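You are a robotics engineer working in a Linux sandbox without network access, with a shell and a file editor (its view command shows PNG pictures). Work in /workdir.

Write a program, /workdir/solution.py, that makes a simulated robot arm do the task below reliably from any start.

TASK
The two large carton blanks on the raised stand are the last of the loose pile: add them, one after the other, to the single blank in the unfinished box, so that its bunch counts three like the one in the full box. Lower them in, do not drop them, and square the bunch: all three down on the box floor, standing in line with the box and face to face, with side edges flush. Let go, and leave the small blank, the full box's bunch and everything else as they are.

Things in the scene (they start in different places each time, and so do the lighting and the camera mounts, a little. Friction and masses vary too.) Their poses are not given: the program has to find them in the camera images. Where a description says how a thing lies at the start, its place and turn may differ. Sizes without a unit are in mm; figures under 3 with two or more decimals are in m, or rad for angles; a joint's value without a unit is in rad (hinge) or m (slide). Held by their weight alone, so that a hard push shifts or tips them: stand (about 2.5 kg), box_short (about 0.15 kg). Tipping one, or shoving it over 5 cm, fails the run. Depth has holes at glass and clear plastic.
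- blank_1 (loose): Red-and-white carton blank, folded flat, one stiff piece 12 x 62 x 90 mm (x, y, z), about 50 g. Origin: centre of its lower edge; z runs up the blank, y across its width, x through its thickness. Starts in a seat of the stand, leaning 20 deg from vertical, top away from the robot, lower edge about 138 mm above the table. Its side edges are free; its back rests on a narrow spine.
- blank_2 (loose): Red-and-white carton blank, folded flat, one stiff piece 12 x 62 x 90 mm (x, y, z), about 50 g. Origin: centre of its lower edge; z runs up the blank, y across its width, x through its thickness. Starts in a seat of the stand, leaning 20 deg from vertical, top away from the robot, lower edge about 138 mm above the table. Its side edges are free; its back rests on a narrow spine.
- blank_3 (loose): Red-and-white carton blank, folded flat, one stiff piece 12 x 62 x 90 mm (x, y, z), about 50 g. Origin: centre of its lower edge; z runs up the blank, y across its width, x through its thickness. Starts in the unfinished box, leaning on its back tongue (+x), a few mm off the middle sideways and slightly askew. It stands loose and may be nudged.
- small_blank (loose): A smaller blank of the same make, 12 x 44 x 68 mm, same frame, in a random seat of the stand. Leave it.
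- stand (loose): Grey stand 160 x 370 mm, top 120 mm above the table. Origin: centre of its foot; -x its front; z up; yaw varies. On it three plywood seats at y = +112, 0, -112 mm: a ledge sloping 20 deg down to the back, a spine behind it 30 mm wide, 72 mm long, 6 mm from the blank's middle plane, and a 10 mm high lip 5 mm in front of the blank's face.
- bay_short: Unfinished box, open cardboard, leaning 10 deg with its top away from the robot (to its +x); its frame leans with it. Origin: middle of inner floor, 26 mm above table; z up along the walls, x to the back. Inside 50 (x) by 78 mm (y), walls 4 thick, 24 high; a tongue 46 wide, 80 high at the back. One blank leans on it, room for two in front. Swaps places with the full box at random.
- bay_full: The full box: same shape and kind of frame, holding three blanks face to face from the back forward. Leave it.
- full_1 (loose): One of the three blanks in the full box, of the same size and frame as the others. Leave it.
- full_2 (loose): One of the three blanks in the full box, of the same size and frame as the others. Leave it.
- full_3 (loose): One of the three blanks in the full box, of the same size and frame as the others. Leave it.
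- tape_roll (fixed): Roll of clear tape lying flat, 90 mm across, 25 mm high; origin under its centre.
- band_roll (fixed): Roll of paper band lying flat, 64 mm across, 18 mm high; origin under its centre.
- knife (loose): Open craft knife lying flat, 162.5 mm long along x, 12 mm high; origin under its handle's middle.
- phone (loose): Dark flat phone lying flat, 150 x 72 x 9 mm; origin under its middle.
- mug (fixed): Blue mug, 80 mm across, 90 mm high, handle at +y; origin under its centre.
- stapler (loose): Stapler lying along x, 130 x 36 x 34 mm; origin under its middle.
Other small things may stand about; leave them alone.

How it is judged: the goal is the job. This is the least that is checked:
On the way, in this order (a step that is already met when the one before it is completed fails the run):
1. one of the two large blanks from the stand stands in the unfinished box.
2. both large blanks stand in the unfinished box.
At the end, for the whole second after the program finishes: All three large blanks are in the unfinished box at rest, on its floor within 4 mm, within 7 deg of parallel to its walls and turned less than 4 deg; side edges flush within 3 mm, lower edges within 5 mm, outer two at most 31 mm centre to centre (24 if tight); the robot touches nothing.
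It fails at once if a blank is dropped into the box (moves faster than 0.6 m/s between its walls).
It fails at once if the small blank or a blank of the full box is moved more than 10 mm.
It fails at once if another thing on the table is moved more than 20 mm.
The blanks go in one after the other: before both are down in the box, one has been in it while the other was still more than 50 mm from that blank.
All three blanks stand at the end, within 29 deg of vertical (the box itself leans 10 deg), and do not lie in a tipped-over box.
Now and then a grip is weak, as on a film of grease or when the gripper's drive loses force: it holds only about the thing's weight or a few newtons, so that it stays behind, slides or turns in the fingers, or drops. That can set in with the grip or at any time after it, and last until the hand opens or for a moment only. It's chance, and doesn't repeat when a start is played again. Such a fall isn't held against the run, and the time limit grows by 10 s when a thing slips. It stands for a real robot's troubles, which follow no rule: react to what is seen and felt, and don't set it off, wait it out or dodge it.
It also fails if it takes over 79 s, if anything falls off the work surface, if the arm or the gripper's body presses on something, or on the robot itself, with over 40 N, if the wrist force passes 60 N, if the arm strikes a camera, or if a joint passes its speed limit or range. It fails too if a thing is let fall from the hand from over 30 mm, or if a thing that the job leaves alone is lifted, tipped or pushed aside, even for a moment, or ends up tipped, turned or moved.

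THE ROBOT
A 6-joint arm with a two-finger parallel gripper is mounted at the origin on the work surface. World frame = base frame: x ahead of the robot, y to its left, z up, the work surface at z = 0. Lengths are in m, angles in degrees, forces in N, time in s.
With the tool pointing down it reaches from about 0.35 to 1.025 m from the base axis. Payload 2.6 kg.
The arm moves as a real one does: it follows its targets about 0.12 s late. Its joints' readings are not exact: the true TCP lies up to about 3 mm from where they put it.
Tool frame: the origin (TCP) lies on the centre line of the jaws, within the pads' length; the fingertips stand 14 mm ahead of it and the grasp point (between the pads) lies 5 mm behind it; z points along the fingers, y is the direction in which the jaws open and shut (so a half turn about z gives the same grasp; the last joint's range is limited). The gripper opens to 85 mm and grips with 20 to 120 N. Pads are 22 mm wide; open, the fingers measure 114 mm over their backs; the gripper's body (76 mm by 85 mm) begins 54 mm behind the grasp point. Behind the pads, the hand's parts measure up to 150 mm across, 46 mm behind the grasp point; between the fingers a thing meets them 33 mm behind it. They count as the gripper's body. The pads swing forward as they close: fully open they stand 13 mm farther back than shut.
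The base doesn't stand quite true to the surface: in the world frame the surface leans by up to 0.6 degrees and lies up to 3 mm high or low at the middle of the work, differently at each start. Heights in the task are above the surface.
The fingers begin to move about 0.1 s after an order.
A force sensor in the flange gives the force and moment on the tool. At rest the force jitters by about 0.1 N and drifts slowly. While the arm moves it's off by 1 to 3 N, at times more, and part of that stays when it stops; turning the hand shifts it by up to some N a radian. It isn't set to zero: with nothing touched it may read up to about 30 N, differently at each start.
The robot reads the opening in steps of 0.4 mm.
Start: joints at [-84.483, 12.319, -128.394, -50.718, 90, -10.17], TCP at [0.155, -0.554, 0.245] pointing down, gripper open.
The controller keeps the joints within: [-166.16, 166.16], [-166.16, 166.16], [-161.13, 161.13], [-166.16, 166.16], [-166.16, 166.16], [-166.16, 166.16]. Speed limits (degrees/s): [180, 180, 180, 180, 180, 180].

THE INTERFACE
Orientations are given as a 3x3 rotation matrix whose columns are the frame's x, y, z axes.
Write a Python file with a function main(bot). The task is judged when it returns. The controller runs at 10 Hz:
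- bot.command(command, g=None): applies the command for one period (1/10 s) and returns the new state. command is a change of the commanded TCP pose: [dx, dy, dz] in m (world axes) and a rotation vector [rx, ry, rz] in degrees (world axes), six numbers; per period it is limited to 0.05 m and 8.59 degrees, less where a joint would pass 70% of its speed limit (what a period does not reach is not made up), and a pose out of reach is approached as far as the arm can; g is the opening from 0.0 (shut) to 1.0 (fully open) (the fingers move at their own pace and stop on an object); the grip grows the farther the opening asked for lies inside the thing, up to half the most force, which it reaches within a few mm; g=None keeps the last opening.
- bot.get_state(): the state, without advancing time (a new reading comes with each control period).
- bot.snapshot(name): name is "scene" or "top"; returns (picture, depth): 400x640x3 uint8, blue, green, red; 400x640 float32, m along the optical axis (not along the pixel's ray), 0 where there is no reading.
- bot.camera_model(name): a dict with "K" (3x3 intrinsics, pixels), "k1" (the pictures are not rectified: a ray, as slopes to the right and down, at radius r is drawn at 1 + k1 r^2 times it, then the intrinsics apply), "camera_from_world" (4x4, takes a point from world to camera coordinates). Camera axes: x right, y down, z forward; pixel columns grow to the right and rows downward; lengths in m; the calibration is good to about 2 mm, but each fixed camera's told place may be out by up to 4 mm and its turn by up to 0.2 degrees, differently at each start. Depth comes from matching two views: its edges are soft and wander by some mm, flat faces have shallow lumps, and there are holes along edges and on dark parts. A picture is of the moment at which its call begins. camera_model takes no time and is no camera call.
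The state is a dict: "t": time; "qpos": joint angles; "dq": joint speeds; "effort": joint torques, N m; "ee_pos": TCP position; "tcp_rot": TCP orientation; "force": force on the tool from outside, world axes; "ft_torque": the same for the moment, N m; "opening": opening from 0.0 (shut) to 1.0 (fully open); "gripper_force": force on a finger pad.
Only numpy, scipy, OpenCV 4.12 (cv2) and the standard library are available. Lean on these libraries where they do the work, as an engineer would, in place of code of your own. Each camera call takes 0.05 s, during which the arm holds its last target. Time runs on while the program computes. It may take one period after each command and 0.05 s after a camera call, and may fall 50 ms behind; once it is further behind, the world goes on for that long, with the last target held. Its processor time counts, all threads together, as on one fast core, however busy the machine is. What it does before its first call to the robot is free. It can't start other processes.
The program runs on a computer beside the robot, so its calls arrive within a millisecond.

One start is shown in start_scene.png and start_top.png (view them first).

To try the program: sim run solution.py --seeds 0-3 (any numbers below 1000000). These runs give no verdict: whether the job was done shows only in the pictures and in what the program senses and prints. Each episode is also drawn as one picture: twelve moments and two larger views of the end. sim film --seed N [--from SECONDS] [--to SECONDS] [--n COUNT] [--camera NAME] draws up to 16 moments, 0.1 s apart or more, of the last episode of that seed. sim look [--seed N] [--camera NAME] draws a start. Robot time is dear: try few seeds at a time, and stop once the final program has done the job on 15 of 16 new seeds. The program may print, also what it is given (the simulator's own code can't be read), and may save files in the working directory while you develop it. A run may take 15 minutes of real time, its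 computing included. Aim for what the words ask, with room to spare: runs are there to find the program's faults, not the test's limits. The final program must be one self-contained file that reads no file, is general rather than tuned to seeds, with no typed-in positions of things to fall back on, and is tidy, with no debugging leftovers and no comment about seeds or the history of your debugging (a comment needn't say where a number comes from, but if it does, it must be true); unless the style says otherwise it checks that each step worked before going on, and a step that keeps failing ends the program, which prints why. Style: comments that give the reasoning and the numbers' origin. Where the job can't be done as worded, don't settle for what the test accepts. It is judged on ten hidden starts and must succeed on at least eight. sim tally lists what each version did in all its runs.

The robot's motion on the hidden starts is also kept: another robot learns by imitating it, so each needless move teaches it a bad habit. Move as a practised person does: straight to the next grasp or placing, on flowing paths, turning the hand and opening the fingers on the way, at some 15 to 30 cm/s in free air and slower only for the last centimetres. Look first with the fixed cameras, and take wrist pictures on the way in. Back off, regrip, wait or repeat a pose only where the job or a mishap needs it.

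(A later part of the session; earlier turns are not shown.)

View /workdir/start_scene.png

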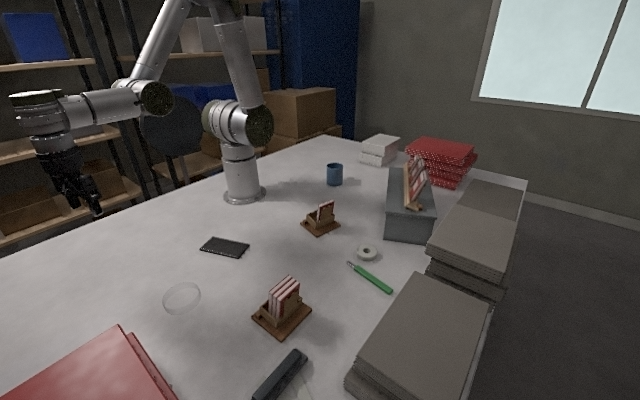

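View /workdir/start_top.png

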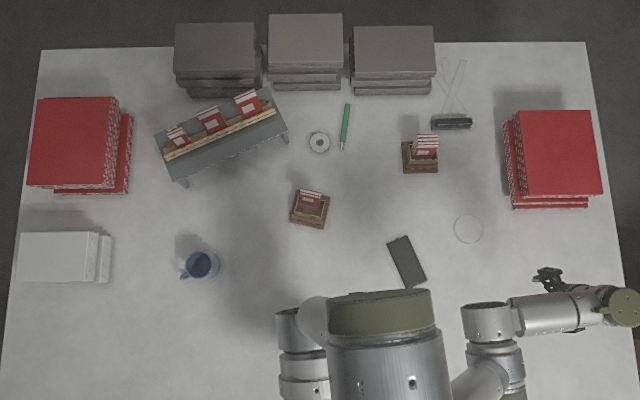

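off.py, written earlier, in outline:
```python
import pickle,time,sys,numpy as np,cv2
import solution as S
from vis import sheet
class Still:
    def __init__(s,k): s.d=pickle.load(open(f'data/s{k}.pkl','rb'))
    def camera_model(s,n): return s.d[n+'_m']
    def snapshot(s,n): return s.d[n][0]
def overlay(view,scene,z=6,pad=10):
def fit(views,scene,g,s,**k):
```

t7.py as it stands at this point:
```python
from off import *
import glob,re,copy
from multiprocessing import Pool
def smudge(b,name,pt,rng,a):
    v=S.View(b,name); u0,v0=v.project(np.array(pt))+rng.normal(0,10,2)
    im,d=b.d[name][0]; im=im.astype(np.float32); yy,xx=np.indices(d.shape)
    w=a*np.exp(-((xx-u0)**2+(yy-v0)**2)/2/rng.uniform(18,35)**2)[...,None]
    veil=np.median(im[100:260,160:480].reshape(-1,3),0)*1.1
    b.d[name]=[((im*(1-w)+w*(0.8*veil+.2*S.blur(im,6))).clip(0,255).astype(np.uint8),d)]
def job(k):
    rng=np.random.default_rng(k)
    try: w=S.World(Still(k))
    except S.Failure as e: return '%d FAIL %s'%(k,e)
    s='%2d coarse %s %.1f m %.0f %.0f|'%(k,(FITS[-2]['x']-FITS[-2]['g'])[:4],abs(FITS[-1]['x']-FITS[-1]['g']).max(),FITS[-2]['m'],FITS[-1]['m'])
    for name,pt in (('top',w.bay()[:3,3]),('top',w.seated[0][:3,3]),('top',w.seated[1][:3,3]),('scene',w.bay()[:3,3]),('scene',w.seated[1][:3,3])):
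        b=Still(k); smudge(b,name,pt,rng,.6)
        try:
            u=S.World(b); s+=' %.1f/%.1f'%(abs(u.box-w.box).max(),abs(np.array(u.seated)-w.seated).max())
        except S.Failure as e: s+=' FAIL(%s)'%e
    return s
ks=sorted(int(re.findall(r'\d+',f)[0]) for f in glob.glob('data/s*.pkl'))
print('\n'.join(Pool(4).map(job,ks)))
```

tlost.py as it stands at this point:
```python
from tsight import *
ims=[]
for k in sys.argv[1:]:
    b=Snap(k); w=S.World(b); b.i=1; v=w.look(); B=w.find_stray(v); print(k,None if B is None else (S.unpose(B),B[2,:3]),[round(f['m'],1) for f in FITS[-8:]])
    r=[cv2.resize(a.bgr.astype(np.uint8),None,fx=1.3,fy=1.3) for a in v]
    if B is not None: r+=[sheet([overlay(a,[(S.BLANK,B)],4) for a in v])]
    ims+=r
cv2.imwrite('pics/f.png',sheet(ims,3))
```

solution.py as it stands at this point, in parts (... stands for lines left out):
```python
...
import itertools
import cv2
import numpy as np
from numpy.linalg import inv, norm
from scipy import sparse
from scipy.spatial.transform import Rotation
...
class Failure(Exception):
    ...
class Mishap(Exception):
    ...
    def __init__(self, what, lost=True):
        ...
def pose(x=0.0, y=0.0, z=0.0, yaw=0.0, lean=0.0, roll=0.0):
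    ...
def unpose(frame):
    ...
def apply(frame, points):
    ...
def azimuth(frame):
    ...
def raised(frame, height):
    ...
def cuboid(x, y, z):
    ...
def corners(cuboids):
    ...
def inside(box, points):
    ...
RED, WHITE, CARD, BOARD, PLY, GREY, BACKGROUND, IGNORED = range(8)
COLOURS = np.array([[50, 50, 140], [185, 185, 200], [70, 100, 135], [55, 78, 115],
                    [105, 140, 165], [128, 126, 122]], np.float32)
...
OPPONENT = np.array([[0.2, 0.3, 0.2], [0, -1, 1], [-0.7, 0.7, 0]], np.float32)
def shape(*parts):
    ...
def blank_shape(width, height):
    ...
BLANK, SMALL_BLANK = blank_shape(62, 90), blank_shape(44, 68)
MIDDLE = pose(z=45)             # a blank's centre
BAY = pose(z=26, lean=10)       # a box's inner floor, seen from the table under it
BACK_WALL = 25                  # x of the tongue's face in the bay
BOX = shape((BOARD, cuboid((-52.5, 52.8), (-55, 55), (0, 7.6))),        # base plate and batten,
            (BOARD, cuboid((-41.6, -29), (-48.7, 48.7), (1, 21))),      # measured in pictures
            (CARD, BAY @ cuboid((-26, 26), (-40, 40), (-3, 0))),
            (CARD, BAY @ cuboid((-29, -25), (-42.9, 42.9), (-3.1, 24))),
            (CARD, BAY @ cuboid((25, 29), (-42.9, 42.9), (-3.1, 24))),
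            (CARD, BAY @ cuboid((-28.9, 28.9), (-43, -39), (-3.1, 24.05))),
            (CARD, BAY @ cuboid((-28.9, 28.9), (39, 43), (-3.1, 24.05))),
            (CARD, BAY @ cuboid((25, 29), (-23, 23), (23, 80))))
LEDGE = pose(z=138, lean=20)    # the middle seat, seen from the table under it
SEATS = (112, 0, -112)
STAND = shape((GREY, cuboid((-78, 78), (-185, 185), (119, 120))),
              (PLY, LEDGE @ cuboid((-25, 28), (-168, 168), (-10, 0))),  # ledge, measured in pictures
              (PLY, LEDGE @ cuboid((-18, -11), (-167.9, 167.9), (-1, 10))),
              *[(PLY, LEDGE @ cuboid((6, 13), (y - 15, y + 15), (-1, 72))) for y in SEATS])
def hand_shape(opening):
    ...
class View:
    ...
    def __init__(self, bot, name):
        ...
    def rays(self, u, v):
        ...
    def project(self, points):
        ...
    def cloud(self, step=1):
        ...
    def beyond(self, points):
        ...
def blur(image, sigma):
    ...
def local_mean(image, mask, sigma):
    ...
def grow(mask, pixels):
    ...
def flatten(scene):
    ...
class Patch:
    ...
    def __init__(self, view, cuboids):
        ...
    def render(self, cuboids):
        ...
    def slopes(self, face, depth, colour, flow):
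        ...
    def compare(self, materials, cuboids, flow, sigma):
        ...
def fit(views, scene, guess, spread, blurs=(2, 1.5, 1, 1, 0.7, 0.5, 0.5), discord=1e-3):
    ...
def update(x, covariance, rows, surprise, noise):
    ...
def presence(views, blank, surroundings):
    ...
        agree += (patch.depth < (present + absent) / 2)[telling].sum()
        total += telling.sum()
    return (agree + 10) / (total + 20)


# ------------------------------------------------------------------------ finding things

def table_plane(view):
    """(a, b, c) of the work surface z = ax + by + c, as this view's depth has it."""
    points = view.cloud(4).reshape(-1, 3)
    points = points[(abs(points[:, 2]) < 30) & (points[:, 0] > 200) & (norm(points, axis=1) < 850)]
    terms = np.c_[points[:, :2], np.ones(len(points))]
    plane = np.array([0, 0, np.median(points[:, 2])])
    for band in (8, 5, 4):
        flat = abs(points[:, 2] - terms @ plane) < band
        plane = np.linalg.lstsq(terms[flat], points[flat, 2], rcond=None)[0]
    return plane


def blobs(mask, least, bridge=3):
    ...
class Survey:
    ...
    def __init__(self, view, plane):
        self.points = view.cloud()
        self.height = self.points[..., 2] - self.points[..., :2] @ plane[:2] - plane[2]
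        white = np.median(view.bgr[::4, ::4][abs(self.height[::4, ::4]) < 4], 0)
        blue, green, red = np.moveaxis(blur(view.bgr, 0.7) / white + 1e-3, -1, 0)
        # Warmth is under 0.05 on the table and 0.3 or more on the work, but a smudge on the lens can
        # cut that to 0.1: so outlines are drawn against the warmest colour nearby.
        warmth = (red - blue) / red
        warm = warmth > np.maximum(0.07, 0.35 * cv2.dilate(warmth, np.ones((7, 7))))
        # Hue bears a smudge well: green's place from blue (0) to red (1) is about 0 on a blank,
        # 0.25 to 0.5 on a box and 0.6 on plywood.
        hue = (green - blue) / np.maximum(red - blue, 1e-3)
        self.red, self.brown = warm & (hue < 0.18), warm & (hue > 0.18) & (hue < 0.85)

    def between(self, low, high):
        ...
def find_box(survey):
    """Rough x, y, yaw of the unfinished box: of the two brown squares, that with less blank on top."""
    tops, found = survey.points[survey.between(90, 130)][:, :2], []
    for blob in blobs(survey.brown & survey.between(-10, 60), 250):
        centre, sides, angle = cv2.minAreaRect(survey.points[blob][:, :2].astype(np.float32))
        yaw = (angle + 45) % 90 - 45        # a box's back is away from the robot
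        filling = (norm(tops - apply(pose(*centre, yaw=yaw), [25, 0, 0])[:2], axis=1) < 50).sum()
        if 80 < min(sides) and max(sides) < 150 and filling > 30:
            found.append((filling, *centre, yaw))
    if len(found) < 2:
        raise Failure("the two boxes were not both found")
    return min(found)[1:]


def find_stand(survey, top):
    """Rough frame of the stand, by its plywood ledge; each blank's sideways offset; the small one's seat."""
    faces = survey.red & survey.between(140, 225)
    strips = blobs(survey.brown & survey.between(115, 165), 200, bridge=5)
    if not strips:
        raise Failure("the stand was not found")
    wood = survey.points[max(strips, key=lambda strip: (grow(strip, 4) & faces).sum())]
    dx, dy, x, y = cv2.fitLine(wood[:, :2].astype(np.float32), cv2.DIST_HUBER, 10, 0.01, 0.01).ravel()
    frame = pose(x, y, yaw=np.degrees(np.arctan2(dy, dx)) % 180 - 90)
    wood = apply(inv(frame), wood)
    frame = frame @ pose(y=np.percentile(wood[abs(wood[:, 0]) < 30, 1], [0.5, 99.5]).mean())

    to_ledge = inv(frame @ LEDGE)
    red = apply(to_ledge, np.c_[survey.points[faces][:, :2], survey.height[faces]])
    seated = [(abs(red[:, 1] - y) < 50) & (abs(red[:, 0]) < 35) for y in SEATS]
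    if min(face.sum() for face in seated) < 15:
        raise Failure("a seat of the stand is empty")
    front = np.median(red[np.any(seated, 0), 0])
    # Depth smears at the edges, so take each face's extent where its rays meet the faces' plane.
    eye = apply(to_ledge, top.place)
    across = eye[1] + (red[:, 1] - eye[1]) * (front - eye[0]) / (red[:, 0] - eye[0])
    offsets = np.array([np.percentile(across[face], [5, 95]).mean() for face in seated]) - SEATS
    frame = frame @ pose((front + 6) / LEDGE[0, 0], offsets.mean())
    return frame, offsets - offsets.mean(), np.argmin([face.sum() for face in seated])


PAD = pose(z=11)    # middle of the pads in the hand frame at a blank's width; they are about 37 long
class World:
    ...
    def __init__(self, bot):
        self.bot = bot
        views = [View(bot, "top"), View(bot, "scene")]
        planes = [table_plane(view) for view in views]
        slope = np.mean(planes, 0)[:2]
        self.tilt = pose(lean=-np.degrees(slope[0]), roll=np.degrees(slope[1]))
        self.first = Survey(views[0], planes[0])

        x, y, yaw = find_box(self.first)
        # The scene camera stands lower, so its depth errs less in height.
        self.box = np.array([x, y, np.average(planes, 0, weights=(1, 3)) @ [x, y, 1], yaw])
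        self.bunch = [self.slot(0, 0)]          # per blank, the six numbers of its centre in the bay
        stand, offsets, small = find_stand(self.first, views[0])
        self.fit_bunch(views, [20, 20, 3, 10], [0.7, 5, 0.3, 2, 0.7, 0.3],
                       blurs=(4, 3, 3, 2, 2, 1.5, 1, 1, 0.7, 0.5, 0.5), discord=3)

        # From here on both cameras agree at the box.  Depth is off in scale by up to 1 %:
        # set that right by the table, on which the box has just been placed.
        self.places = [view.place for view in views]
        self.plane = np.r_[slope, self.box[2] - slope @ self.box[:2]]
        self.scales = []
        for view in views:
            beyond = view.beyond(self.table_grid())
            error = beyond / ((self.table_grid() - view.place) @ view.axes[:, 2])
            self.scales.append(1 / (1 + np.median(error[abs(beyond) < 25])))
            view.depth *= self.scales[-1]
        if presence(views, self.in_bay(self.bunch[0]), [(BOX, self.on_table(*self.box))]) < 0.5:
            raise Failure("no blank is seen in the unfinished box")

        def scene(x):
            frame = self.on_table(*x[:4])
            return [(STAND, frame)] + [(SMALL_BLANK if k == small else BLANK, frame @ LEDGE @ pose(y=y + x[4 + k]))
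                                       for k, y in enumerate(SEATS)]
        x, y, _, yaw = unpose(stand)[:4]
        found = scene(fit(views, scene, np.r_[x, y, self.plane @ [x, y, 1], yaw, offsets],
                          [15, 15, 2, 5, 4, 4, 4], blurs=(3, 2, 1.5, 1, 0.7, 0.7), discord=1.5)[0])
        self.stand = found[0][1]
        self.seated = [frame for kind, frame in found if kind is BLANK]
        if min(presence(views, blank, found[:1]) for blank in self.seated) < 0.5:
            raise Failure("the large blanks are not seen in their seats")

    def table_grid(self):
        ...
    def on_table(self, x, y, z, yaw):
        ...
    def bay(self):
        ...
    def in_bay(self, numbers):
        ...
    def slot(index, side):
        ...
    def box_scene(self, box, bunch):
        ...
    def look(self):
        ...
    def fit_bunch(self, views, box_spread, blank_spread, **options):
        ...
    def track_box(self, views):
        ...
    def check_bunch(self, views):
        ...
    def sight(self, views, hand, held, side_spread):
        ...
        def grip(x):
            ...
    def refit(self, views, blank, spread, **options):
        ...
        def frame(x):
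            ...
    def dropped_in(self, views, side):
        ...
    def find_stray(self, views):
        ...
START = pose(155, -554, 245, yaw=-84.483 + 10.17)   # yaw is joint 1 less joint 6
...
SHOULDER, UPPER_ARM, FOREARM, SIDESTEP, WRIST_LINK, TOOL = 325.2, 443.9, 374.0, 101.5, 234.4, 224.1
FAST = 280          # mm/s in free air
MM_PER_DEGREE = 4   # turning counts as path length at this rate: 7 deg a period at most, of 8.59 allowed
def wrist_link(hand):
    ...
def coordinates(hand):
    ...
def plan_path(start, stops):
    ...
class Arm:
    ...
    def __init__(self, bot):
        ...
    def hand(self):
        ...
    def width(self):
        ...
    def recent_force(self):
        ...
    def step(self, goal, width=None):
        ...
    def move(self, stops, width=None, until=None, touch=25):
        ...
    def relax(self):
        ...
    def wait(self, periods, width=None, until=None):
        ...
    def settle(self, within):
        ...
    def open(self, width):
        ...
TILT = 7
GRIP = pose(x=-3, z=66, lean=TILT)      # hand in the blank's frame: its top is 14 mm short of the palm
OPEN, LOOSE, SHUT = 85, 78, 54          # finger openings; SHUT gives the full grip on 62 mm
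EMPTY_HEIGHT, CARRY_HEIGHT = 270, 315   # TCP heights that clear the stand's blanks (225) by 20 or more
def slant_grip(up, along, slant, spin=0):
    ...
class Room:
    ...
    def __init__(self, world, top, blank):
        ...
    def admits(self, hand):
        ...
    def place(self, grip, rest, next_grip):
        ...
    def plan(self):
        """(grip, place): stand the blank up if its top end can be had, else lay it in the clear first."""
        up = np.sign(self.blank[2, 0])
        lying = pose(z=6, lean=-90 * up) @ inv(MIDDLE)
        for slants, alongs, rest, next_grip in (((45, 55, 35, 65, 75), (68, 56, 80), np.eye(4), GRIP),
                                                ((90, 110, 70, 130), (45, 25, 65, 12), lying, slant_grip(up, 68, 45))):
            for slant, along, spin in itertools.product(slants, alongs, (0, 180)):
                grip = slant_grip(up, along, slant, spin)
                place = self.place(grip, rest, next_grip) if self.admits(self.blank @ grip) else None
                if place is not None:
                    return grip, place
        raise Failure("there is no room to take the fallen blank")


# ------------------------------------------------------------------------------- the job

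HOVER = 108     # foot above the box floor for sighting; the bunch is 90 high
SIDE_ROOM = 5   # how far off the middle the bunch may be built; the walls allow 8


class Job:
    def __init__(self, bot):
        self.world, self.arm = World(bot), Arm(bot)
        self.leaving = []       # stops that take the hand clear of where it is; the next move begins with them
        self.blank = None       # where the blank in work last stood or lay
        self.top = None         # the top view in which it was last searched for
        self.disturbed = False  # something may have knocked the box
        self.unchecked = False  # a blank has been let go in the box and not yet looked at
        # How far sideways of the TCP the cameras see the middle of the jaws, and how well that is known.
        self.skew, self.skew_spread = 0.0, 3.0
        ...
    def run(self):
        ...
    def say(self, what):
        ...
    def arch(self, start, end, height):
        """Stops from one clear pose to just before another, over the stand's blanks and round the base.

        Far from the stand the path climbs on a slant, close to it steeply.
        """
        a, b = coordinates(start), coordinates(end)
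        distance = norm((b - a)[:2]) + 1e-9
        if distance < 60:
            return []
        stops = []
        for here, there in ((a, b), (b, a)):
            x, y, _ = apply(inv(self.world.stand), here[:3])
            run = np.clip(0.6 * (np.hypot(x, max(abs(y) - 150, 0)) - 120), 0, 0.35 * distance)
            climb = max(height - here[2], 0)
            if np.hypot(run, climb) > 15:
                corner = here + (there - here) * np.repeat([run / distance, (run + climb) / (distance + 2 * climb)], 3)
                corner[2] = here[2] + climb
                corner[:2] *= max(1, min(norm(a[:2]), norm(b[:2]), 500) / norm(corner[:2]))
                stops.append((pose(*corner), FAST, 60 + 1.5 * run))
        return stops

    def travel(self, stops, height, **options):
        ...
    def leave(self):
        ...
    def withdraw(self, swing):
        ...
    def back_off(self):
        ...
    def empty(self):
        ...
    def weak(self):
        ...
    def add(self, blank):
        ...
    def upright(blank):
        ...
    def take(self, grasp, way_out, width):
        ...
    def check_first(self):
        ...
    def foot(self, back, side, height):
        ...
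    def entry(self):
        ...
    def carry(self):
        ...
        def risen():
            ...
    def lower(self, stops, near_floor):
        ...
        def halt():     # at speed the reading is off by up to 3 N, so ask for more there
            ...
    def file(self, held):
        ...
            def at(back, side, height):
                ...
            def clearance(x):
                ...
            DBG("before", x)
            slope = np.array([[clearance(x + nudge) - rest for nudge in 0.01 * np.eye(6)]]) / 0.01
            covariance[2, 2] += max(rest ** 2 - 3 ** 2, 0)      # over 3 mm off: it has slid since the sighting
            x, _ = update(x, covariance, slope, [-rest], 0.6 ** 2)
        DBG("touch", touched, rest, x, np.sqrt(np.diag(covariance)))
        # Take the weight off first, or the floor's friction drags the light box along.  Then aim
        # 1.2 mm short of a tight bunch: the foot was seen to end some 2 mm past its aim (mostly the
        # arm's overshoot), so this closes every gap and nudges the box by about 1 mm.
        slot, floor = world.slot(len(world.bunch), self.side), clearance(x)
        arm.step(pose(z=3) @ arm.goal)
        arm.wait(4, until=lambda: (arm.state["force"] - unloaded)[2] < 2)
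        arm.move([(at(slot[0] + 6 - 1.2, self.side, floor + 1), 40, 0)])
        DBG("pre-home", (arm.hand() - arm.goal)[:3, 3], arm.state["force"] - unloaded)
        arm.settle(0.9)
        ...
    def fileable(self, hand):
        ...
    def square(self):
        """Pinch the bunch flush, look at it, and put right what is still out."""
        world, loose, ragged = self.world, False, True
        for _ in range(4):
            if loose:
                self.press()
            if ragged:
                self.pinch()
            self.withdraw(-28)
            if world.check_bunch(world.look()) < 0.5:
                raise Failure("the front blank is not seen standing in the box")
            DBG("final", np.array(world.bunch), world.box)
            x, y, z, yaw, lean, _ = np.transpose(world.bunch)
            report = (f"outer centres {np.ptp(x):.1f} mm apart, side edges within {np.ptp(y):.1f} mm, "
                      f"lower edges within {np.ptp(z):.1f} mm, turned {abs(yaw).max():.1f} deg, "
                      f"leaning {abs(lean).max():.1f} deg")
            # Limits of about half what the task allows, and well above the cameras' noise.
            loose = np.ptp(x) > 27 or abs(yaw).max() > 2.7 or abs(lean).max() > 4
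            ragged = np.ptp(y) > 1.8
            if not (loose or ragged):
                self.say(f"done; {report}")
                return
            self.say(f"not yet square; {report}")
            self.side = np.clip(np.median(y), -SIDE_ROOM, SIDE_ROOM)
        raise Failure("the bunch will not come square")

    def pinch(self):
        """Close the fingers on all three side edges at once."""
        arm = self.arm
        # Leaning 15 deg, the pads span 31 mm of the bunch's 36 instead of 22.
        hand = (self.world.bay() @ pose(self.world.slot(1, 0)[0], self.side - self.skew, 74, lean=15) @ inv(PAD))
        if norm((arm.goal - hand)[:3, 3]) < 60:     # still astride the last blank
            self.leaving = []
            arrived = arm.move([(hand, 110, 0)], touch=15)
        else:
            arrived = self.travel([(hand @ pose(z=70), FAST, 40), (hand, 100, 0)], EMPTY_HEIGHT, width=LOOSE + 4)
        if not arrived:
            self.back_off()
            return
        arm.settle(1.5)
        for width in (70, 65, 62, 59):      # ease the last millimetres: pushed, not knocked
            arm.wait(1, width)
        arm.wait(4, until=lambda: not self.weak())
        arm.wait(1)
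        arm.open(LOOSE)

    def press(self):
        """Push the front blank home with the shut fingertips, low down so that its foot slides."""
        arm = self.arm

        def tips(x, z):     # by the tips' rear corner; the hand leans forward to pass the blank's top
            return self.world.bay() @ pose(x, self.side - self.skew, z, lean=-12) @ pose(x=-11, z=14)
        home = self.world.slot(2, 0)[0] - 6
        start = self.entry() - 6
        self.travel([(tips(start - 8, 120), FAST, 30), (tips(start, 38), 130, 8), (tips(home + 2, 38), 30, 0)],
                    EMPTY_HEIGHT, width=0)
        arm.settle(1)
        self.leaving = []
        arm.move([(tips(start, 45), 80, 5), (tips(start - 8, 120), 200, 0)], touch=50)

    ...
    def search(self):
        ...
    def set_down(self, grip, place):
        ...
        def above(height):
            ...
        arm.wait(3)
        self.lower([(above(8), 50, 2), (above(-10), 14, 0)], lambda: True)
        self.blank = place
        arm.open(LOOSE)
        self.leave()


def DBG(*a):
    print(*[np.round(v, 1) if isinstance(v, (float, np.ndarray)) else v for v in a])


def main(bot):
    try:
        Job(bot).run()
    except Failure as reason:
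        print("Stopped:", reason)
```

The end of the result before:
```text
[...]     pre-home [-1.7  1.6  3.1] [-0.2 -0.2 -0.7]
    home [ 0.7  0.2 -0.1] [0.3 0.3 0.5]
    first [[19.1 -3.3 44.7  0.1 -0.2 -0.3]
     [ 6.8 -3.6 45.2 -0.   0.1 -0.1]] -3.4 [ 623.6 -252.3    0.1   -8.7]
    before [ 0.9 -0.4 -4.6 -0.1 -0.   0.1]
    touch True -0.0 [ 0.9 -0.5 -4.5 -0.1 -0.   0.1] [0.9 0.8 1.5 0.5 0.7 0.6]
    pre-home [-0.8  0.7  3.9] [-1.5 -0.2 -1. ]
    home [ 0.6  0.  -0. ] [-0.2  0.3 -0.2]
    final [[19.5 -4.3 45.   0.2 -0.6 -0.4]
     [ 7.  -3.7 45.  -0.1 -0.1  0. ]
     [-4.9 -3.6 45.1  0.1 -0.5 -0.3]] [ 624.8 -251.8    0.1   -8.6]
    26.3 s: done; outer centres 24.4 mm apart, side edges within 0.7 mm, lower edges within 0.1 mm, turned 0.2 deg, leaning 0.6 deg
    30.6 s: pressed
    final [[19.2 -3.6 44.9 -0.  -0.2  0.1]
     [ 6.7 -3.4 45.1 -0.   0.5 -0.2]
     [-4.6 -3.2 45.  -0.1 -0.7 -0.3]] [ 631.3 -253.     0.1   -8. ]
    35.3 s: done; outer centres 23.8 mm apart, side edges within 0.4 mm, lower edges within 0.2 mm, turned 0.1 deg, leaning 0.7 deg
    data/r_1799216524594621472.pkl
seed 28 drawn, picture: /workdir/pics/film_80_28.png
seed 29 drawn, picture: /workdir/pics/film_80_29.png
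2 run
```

```bash
cd /workdir && cp solution.py dev_with_dbg.py && python - <<'E'
import re
s=open('solution.py').read()
s=s.replace('''def DBG(*a):
    print(*[np.round(v, 1) if isinstance(v, (float, np.ndarray)) else v for v in a])


''','')
s=re.sub(r'^ *DBG\(.*\)\n','',s,flags=re.M)
def rep(a,b):
    global s
    assert s.count(a)==1,a
    s=s.replace(a,b)
rep("(tips(home + 2, 38), 30, 0)","(tips(home, 38), 30, 0)")
rep("so this closes every gap and nudges the box by about 1 mm.","so this closes every gap and nudges the box by only 1 or 2 mm.")
rep('''        # Warmth is under 0.05 on the table and 0.3 or more on the work, but a smudge on the lens can
        # cut that to 0.1: so outlines are drawn against the warmest colour nearby.
''','''        # Warmth measures up to about 0.05 on the table and from about 0.3 on the work, but a smudge
        # on the lens can cut that to 0.1: so outlines are drawn against the warmest colour nearby.
''')
rep('''            # Limits of about half what the task allows, and well above the cameras' noise.
            loose = np.ptp(x) > 27 or abs(yaw).max() > 2.7 or abs(lean).max() > 4
''','''            # Limits of a half to two thirds of what the task allows, well above the cameras' noise.
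            loose = np.ptp(x) > 27.5 or np.ptp(z) > 3 or abs(yaw).max() > 2.7 or abs(lean).max() > 4
''')
rep('''    wood = survey.points[max(strips, key=lambda strip: (grow(strip, 4) & faces).sum())]
''','''    # Other things may look brown at that height; the ledge is the one with blanks on it.
    wood = survey.points[max(strips, key=lambda strip: (grow(strip, 4) & faces).sum())]
''')
rep('''        if 80 < min(sides) and max(sides) < 150 and filling > 30:
''','''        if 80 < min(sides) and max(sides) < 150 and filling > 30:       # the base plate is 105 x 110
''')
rep('''class Job:
    def __init__''','''class Job:
    """The work itself, step by step, each step checked by touch or sight."""

    def __init__''')
rep('''        hand = (self.world.bay() @ pose(self.world.slot(1, 0)[0], self.side - self.skew, 74, lean=15) @ inv(PAD))
''','''        hand = self.world.bay() @ pose(self.world.slot(1, 0)[0], self.side - self.skew, 74, lean=15) @ inv(PAD)
''')
rep('''        for slants, alongs, rest, next_grip in (((45, 55, 35, 65, 75), (68, 56, 80), np.eye(4), GRIP),
                                                ((90, 110, 70, 130), (45, 25, 65, 12), lying, slant_grip(up, 68, 45))):
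''','''        stand_up = (45, 55, 35, 65, 75), (68, 56, 80), np.eye(4), GRIP
        lay_clear = (90, 110, 70, 130), (45, 25, 65, 12), lying, slant_grip(up, 68, 45)
        for slants, alongs, rest, next_grip in (stand_up, lay_clear):
''')
rep('''                corner = here + (there - here) * np.repeat([run / distance, (run + climb) / (distance + 2 * climb)], 3)
''','''                shift, turn = run / distance, (run + climb) / (distance + 2 * climb)    # shares of the way
                corner = here + (there - here) * np.repeat([shift, turn], 3)
''')
open('solution.py','w').write(s)
E
awk 'length>116{print FILENAME":"FNR": "length}' solution.py; grep -n -i -E "seed|dbg|debug|todo" solution.py; python -m pyflakes solution.py 2>&1 | head; python - <<'E'
import ast,re
s=open('/workdir/solution.py').read(); t=ast.parse(s)
names=[n.name for n in ast.walk(t) if isinstance(n,(ast.FunctionDef,ast.ClassDef))]+[x.id for n in t.body if isinstance(n,ast.Assign) for x in ast.walk(n.targets[0]) if isinstance(x,ast.Name)]
print([n for n in names if len(re.findall(r'\b'+n+r'\b',s))<2]); print(len(s.splitlines()))
E
sed -n 372,440p solution.py
```

```text
['main']
1187

class Survey:
    """The top view sorted by height above the table and by colour, with the table as white."""

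    def __init__(self, view, plane):
        self.points = view.cloud()
        self.height = self.points[..., 2] - self.points[..., :2] @ plane[:2] - plane[2]
        white = np.median(view.bgr[::4, ::4][abs(self.height[::4, ::4]) < 4], 0)
        blue, green, red = np.moveaxis(blur(view.bgr, 0.7) / white + 1e-3, -1, 0)
        # Warmth measures up to about 0.05 on the table and from about 0.3 on the work, but a smudge
        # on the lens can cut that to 0.1: so outlines are drawn against the warmest colour nearby.
        warmth = (red - blue) / red
        warm = warmth > np.maximum(0.07, 0.35 * cv2.dilate(warmth, np.ones((7, 7))))
        # Hue bears a smudge well: green's place from blue (0) to red (1) is about 0 on a blank,
        # 0.25 to 0.5 on a box and 0.6 on plywood.
        hue = (green - blue) / np.maximum(red - blue, 1e-3)
        self.red, self.brown = warm & (hue < 0.18), warm & (hue > 0.18) & (hue < 0.85)

    def between(self, low, high):
        return (self.height > low) & (self.height < high)


def find_box(survey):
    """Rough x, y, yaw of the unfinished box: of the two brown squares, that with less blank on top."""
    tops, found = survey.points[survey.between(90, 130)][:, :2], []
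    for blob in blobs(survey.brown & survey.between(-10, 60), 250):
        centre, sides, angle = cv2.minAreaRect(survey.points[blob][:, :2].astype(np.float32))
        yaw = (angle + 45) % 90 - 45        # a box's back is away from the robot
        filling = (norm(tops - apply(pose(*centre, yaw=yaw), [25, 0, 0])[:2], axis=1) < 50).sum()
        if 80 < min(sides) and max(sides) < 150 and filling > 30:       # the base plate is 105 x 110
            found.append((filling, *centre, yaw))
    if len(found) < 2:
        raise Failure("the two boxes were not both found")
    return min(found)[1:]


def find_stand(survey, top):
    """Rough frame of the stand, by its plywood ledge; each blank's sideways offset; the small one's seat."""
    faces = survey.red & survey.between(140, 225)
    strips = blobs(survey.brown & survey.between(115, 165), 200, bridge=5)
    if not strips:
        raise Failure("the stand was not found")
    # Other things may look brown at that height; the ledge is the one with blanks on it.
    wood = survey.points[max(strips, key=lambda strip: (grow(strip, 4) & faces).sum())]
    dx, dy, x, y = cv2.fitLine(wood[:, :2].astype(np.float32), cv2.DIST_HUBER, 10, 0.01, 0.01).ravel()
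    frame = pose(x, y, yaw=np.degrees(np.arctan2(dy, dx)) % 180 - 90)
    wood = apply(inv(frame), wood)
    frame = frame @ pose(y=np.percentile(wood[abs(wood[:, 0]) < 30, 1], [0.5, 99.5]).mean())

    to_ledge = inv(frame @ LEDGE)
    red = apply(to_ledge, np.c_[survey.points[faces][:, :2], survey.height[faces]])
    seated = [(abs(red[:, 1] - y) < 50) & (abs(red[:, 0]) < 35) for y in SEATS]
    if min(face.sum() for face in seated) < 15:
        raise Failure("a seat of the stand is empty")
    front = np.median(red[np.any(seated, 0), 0])
    # Depth smears at the edges, so take each face's extent where its rays meet the faces' plane.
    eye = apply(to_ledge, top.place)
    across = eye[1] + (red[:, 1] - eye[1]) * (front - eye[0]) / (red[:, 0] - eye[0])
    offsets = np.array([np.percentile(across[face], [5, 95]).mean() for face in seated]) - SEATS
    frame = frame @ pose((front + 6) / LEDGE[0, 0], offsets.mean())
    return frame, offsets - offsets.mean(), np.argmin([face.sum() for face in seated])


PAD = pose(z=11)    # middle of the pads in the hand frame at a blank's width; they are about 37 long


class World:
    """What the cameras have told: the stand, the box, and the bunch in it."""
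```

```bash
cd /workdir && export OMP_NUM_THREADS=1 OPENBLAS_NUM_THREADS=1 && python - <<'E'
import glob,re,numpy as np
src=open('solution.py').read().replace("    return min(found)[1:]","    M.append(sorted(f[0] for f in found))\n    return min(found)[1:]").replace("    front = np.median(red[","    N.append(sorted(f.sum() for f in seated))\n    front = np.median(red[")
g={'M':[],'N':[]}; exec(src,g)
from off import Still
for k in sorted(int(re.findall(r'\d+',f)[0]) for f in glob.glob('data/s*.pkl')):
    v=g['View'](Still(k),'top'); sv=g['Survey'](v,g['table_plane'](v)); g['find_box'](sv); g['find_stand'](sv,v)
print(set(map(len,g['M']))); M=np.array([m[:2] for m in g['M']]); N=np.array(g['N'])
print(np.sort(M[:,1]/M[:,0]).round(2),M.min(0),M.max(0)); print(np.sort(N[:,1]/N[:,0]).round(2),N.min(0))
E
python t7.py | grep -c FAIL
```

```text
{2}
[1.8 1.8 2.1 2.1 2.2 2.2 2.2 2.2 2.3 2.3 2.4 2.4 2.4 2.4 2.4 2.4 2.4 2.5 2.5 2.5 2.5 2.5 2.5 2.5 2.5 2.5 2.5 2.6 2.6 2.6 2.7 2.7 2.7 2.8 2.8 2.9 2.9 2.9 3.2 3.2 3.3 3.5] [ 79 229] [136 318]
[1.6 1.7 1.8 1.8 1.8 1.9 1.9 1.9 1.9 1.9 2.  2.  2.  2.  2.  2.  2.  2.  2.  2.  2.1 2.1 2.1 2.1 2.2 2.2 2.2 2.2 2.3 2.3 2.3 2.4 2.4 2.6 2.8 2.8 2.8 2.9 3.  3.1 3.6 4.3] [ 62 269 288]
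1
```

```bash
cd /workdir && export OMP_NUM_THREADS=1 OPENBLAS_NUM_THREADS=1 && python t7.py | tee t7.txt | grep FAIL; awk '{print}' t7.txt | grep -E " [1-9][0-9]*\.[0-9]/|/[1-9][0-9]*\.[0-9]"
```

```text
21 coarse [-0.9 -2.  -1.3 -0.2] 5.2 m 9 10| 0.6/0.3 0.0/0.4 FAIL(the large blanks are not seen in their seats) 0.4/0.3 0.0/0.3
```

```bash
cd /workdir && export OMP_NUM_THREADS=1 OPENBLAS_NUM_THREADS=1 && cat > t8.py <<'E'
exec(open('t7.py').read().split('def job')[0])
k=21; rng=np.random.default_rng(k); w=S.World(Still(k)); print(FITS[-1]['g'],FITS[-1]['x'])
for name,pt in (('top',w.bay()[:3,3]),('top',w.seated[0][:3,3]),('top',w.seated[1][:3,3])):
    b=Still(k); smudge(b,name,pt,rng,.6)
try: S.World(b)
except S.Failure: print(FITS[-1]['g'],FITS[-1]['x'],S.THERE[-2:])
v=S.View(b,'top'); sv=S.Survey(v,S.table_plane(v)); o=v.bgr.astype(np.uint8)//2
o[sv.brown&sv.between(115,165)]=(0,255,0); o[sv.red&sv.between(140,225)]=(0,0,255)
cv2.imwrite('pics/f.png',sheet([overlay(FITS[-1]['views'][0],FITS[-1]['scene'],5),cv2.resize(o[100:260,140:340],None,fx=4,fy=4,interpolation=0)],1))
E
python t8.py
```

View /workdir/pics/f.png

```text
[531.6 208.1   4.9  20.2   3.3   0.4  -3.7] [527.5 202.9   5.6  20.6   3.9   1.5  -1.2]
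[531.7 207.2   4.9  20.9   3.8   1.6  -5.4] [527.5 203.    4.2  20.8   7.8   1.8  -6.3] [0.43, 0.88]
```

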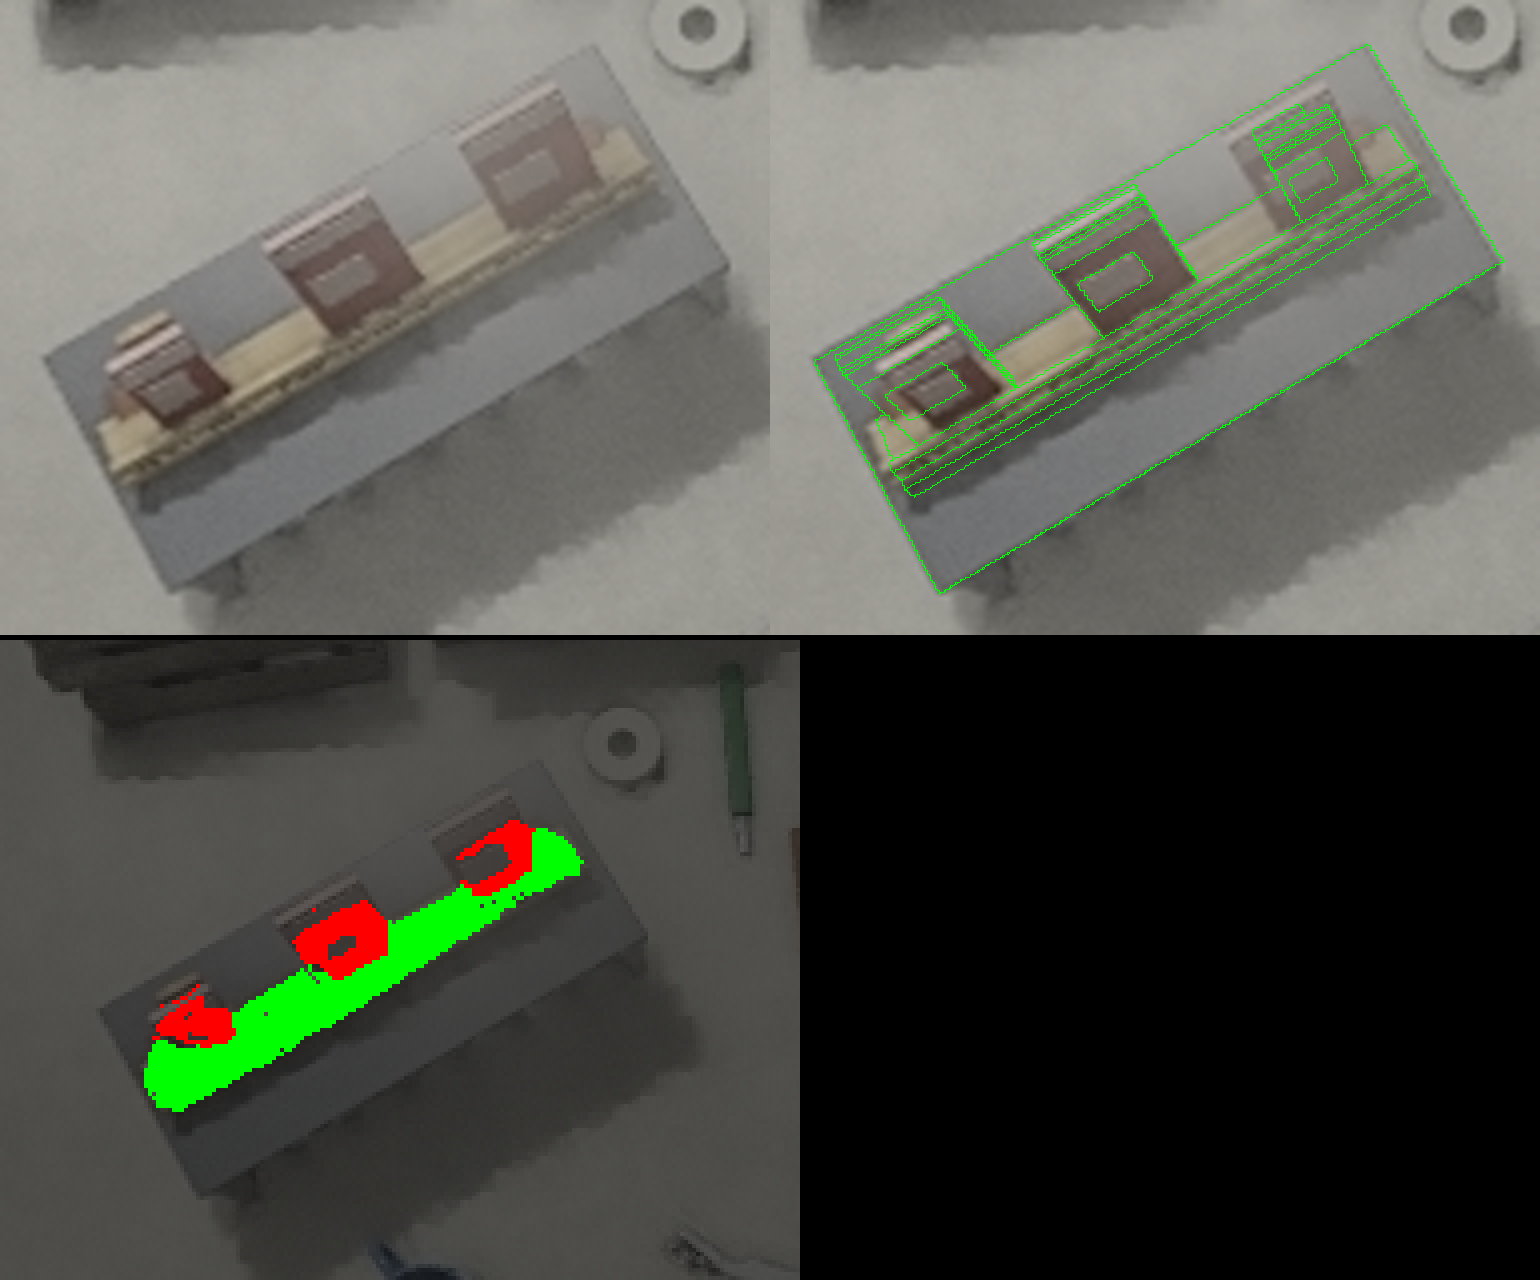

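```bash
cd /workdir && export OMP_NUM_THREADS=1 OPENBLAS_NUM_THREADS=1 && python - <<'E'
s=open('solution.py').read()
a='''    return frame, offsets - offsets.mean(), np.argmin([face.sum() for face in seated])
'''
b='''    # The small blank, 200 mm high against 223, has the least above 185.
    tops = apply(inv(frame), survey.points[survey.between(185, 240)])
    small = np.argmin([(norm(tops[:, :2] - [25, y], axis=1) < 50).sum() for y in SEATS])
    return frame, offsets - offsets.mean(), small
'''
assert a in s
s=s.replace(a,b); open('solution.py','w').write(s)
import glob,re,numpy as np
src=s.replace("    return frame, offsets -","    N.append(sorted((norm(tops[:, :2] - [25, y], axis=1) < 50).sum() for y in SEATS)+[small==np.argmin([face.sum() for face in seated])])\n    return frame, offsets -")
g={'M':[],'N':[]}; exec(src,g)
from off import Still
for k in sorted(int(re.findall(r'\d+',f)[0]) for f in glob.glob('data/s*.pkl')):
    v=g['View'](Still(k),'top'); sv=g['Survey'](v,g['table_plane'](v)); g['find_stand'](sv,v)
N=np.array(g['N']); print(np.sort(N[:,1]/N[:,0]).round(2),N.min(0),N.max(0))
E
python t7.py | tee t7.txt | grep -c FAIL; grep -E " [2-9][0-9]*\.[0-9]/|/[2-9][0-9]*\.[0-9]" t7.txt
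```

```text
[1.5 1.7 1.7 1.7 1.8 1.8 1.8 1.8 1.8 1.8 1.8 1.8 1.8 1.9 1.9 1.9 1.9 1.9 1.9 1.9 2.  2.  2.  2.  2.  2.  2.1 2.1 2.1 2.1 2.1 2.2 2.2 2.2 2.2 2.2 2.3 2.3 2.4 2.4 2.9 3. ] [ 85 208 221   1] [151 287 314   1]
0
```

```bash
cd /workdir && md5sum solution.py && sim run solution.py --seeds 100-103
```

```text
64d13a657afd5f73a963a6dc45245839  solution.py
seed 100: ran (27.0 s, 0.9 s of it while the program computed)
  peaks (forces smoothed over 0.04 s; joint_speed as a share of its limit): {'wrist_N': 13.24, 'joint_speed': 0.35}
  printed:
    15.0 s: the grip went weak; the blank was set back
    25.4 s: done; outer centres 23.8 mm apart, side edges within 0.1 mm, lower edges within 0.3 mm, turned 0.3 deg, leaning 0.8 deg
seed 101: ran (29.19 s, 1.19 s of it while the program computed)
  peaks (forces smoothed over 0.04 s; joint_speed as a share of its limit): {'wrist_N': 10.04, 'joint_speed': 0.21}
  printed:
    27.5 s: done; outer centres 23.8 mm apart, side edges within 0.7 mm, lower edges within 0.2 mm, turned 0.7 deg, leaning 0.5 deg
seed 102: ran (28.06 s, 1.06 s of it while the program computed)
  peaks (forces smoothed over 0.04 s; joint_speed as a share of its limit): {'wrist_N': 10.58, 'joint_speed': 0.24}
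  printed:
    26.4 s: done; outer centres 24.4 mm apart, side edges within 0.1 mm, lower edges within 0.3 mm, turned 0.5 deg, leaning 0.4 deg
seed 103: ran (28.68 s, 1.08 s of it while the program computed)
  peaks (forces smoothed over 0.04 s; joint_speed as a share of its limit): {'wrist_N': 9.1, 'joint_speed': 0.24}
  printed:
    27.0 s: done; outer centres 24.2 mm apart, side edges within 0.1 mm, lower edges within 0.5 mm, turned 0.3 deg, leaning 0.6 deg
seed 100 drawn, picture: /workdir/pics/film_84_100.png
seed 101 drawn, picture: /workdir/pics/film_84_101.png
seed 102 drawn, picture: /workdir/pics/film_84_102.png
seed 103 drawn, picture: /workdir/pics/film_84_103.png
4 run
```

View /workdir/pics/film_84_100.png

View /workdir/pics/film_84_101.png

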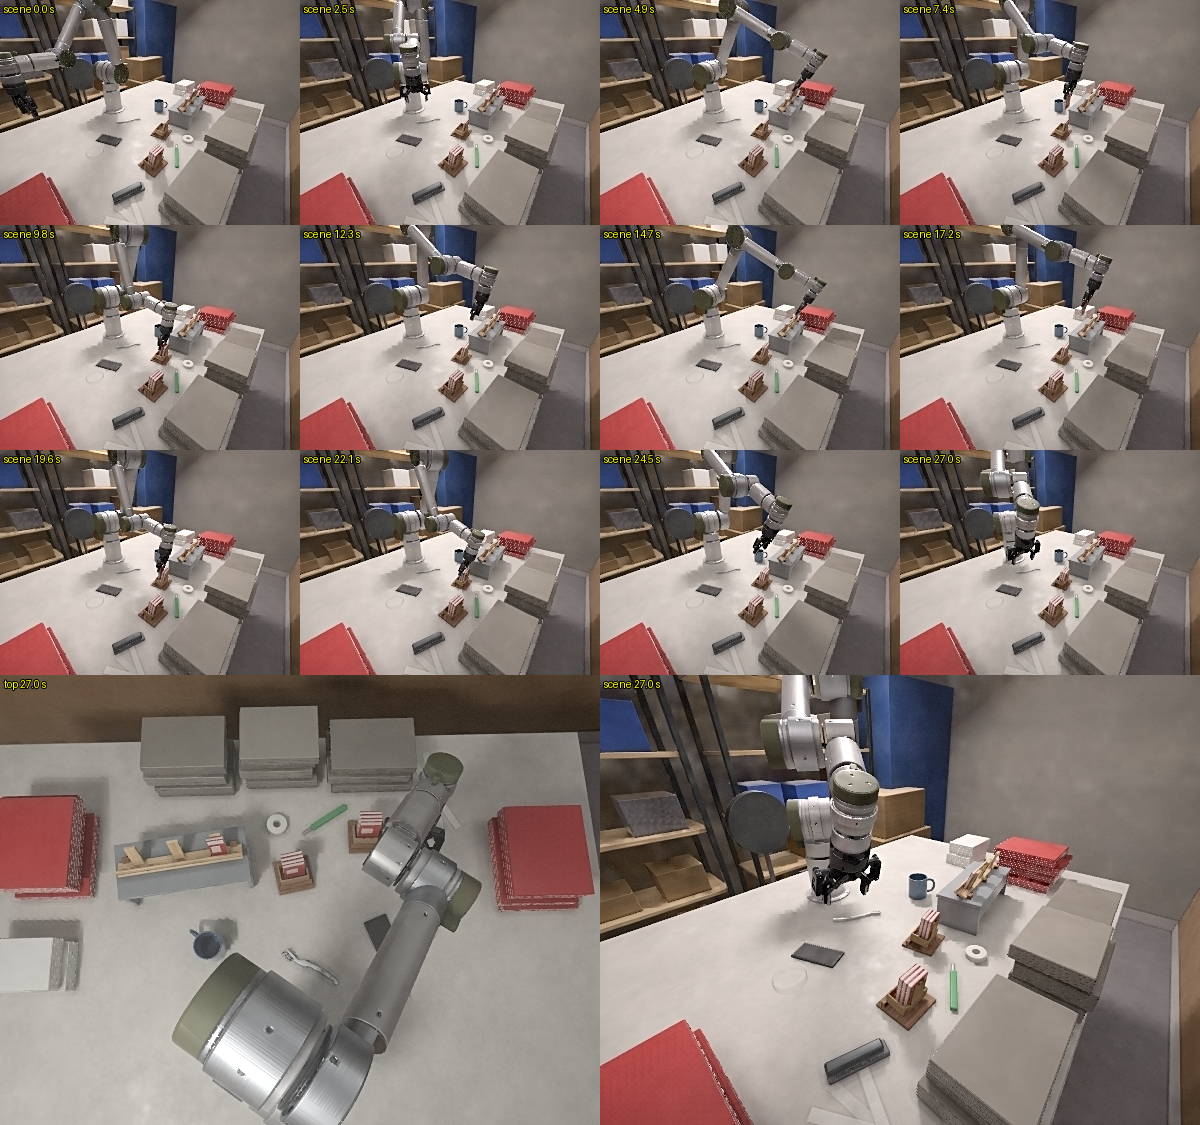

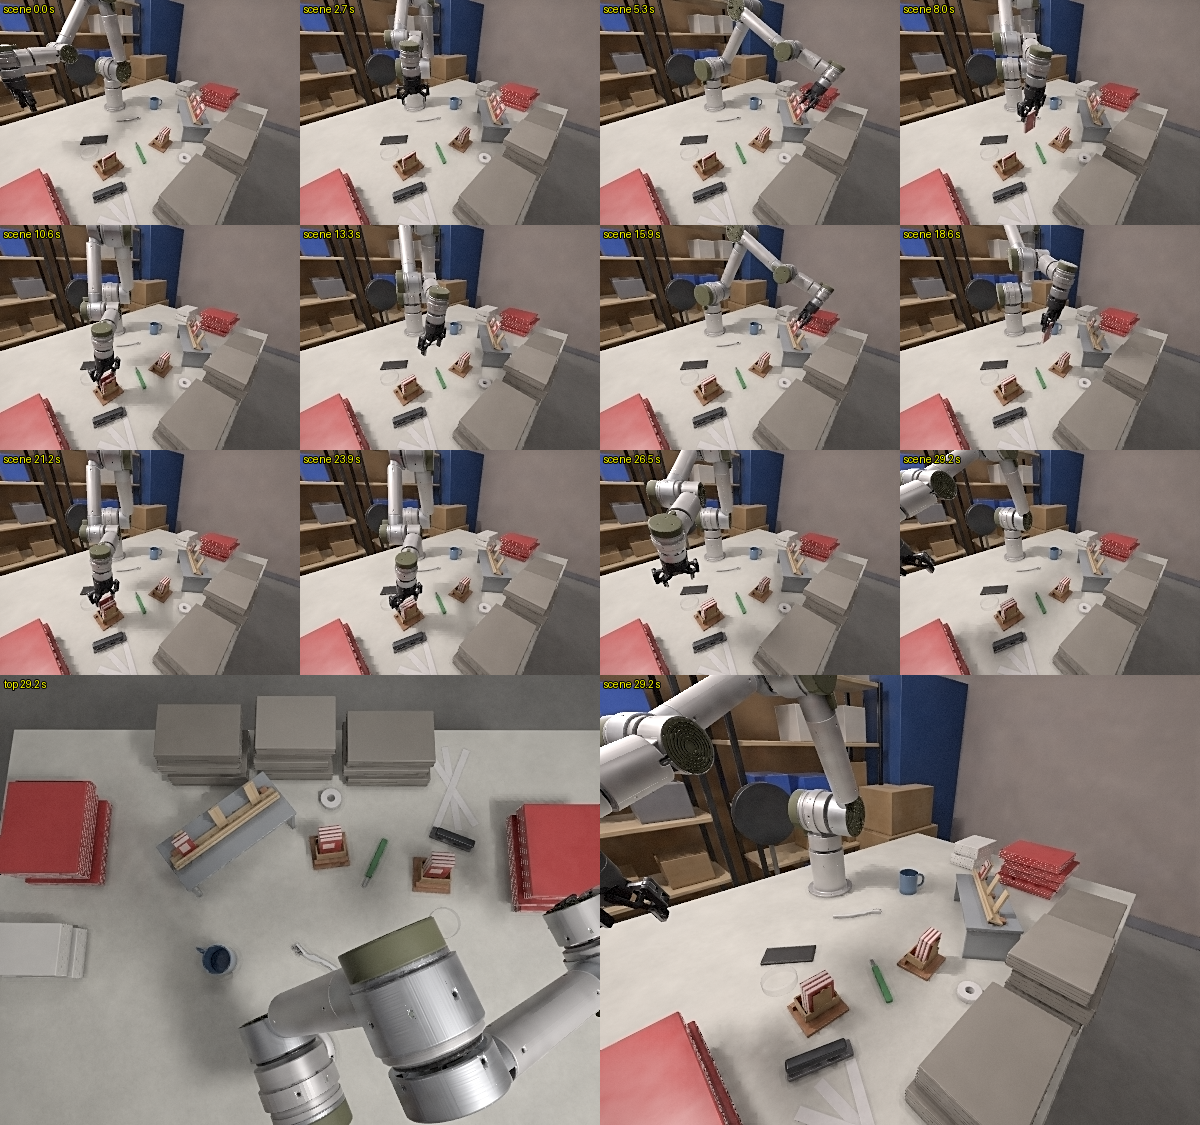

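```bash
cd /workdir && sim run solution.py --seeds 104-109
```

```text
seed 104: ran (24.57 s, 0.97 s of it while the program computed)
  peaks (forces smoothed over 0.04 s; joint_speed as a share of its limit): {'wrist_N': 12.95, 'joint_speed': 0.34}
  printed:
    23.0 s: done; outer centres 23.9 mm apart, side edges within 0.1 mm, lower edges within 0.5 mm, turned 0.6 deg, leaning 0.1 deg
seed 105: stopped at 10.34 s: the force at the wrist passed 60 N (10.34 s, 0.69 s of it while the program computed)
  peaks (forces smoothed over 0.04 s; joint_speed as a share of its limit): {'wrist_N': 61.97, 'joint_speed': 0.18}
  printed:
    6.1 s: the grip went weak; the blank was set back
seed 106: ran (28.06 s, 1.06 s of it while the program computed)
  peaks (forces smoothed over 0.04 s; joint_speed as a share of its limit): {'wrist_N': 10.99, 'joint_speed': 0.24}
  printed:
    5.8 s: the grip went weak; the blank was set back
    26.4 s: done; outer centres 24.1 mm apart, side edges within 0.5 mm, lower edges within 0.4 mm, turned 0.2 deg, leaning 0.6 deg
seed 107: ran (29.38 s, 1.18 s of it while the program computed)
  peaks (forces smoothed over 0.04 s; joint_speed as a share of its limit): {'wrist_N': 15.61, 'joint_speed': 0.24}
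  printed:
    27.7 s: done; outer centres 24.0 mm apart, side edges within 0.7 mm, lower edges within 0.2 mm, turned 0.4 deg, leaning 0.6 deg
seed 108: ran (27.97 s, 1.07 s of it while the program computed)
  peaks (forces smoothed over 0.04 s; joint_speed as a share of its limit): {'wrist_N': 8.31, 'joint_speed': 0.24}
  printed:
    26.3 s: done; outer centres 23.5 mm apart, side edges within 0.5 mm, lower edges within 0.3 mm, turned 0.2 deg, leaning 0.7 deg
seed 109: ran (28.49 s, 0.99 s of it while the program computed)
  peaks (forces smoothed over 0.04 s; joint_speed as a share of its limit): {'wrist_N': 16.02, 'joint_speed': 0.24}
  printed:
    26.9 s: done; outer centres 23.7 mm apart, side edges within 0.1 mm, lower edges within 0.6 mm, turned 0.4 deg, leaning 0.3 deg
seed 104 drawn, picture: /workdir/pics/film_90_104.png
seed 105 drawn, picture: /workdir/pics/film_90_105.png
seed 106 drawn, picture: /workdir/pics/film_90_106.png
seed 107 drawn, picture: /workdir/pics/film_90_107.png
seed 108 drawn, picture: /workdir/pics/film_90_108.png
seed 109 drawn, picture: /workdir/pics/film_90_109.png
6 run
```

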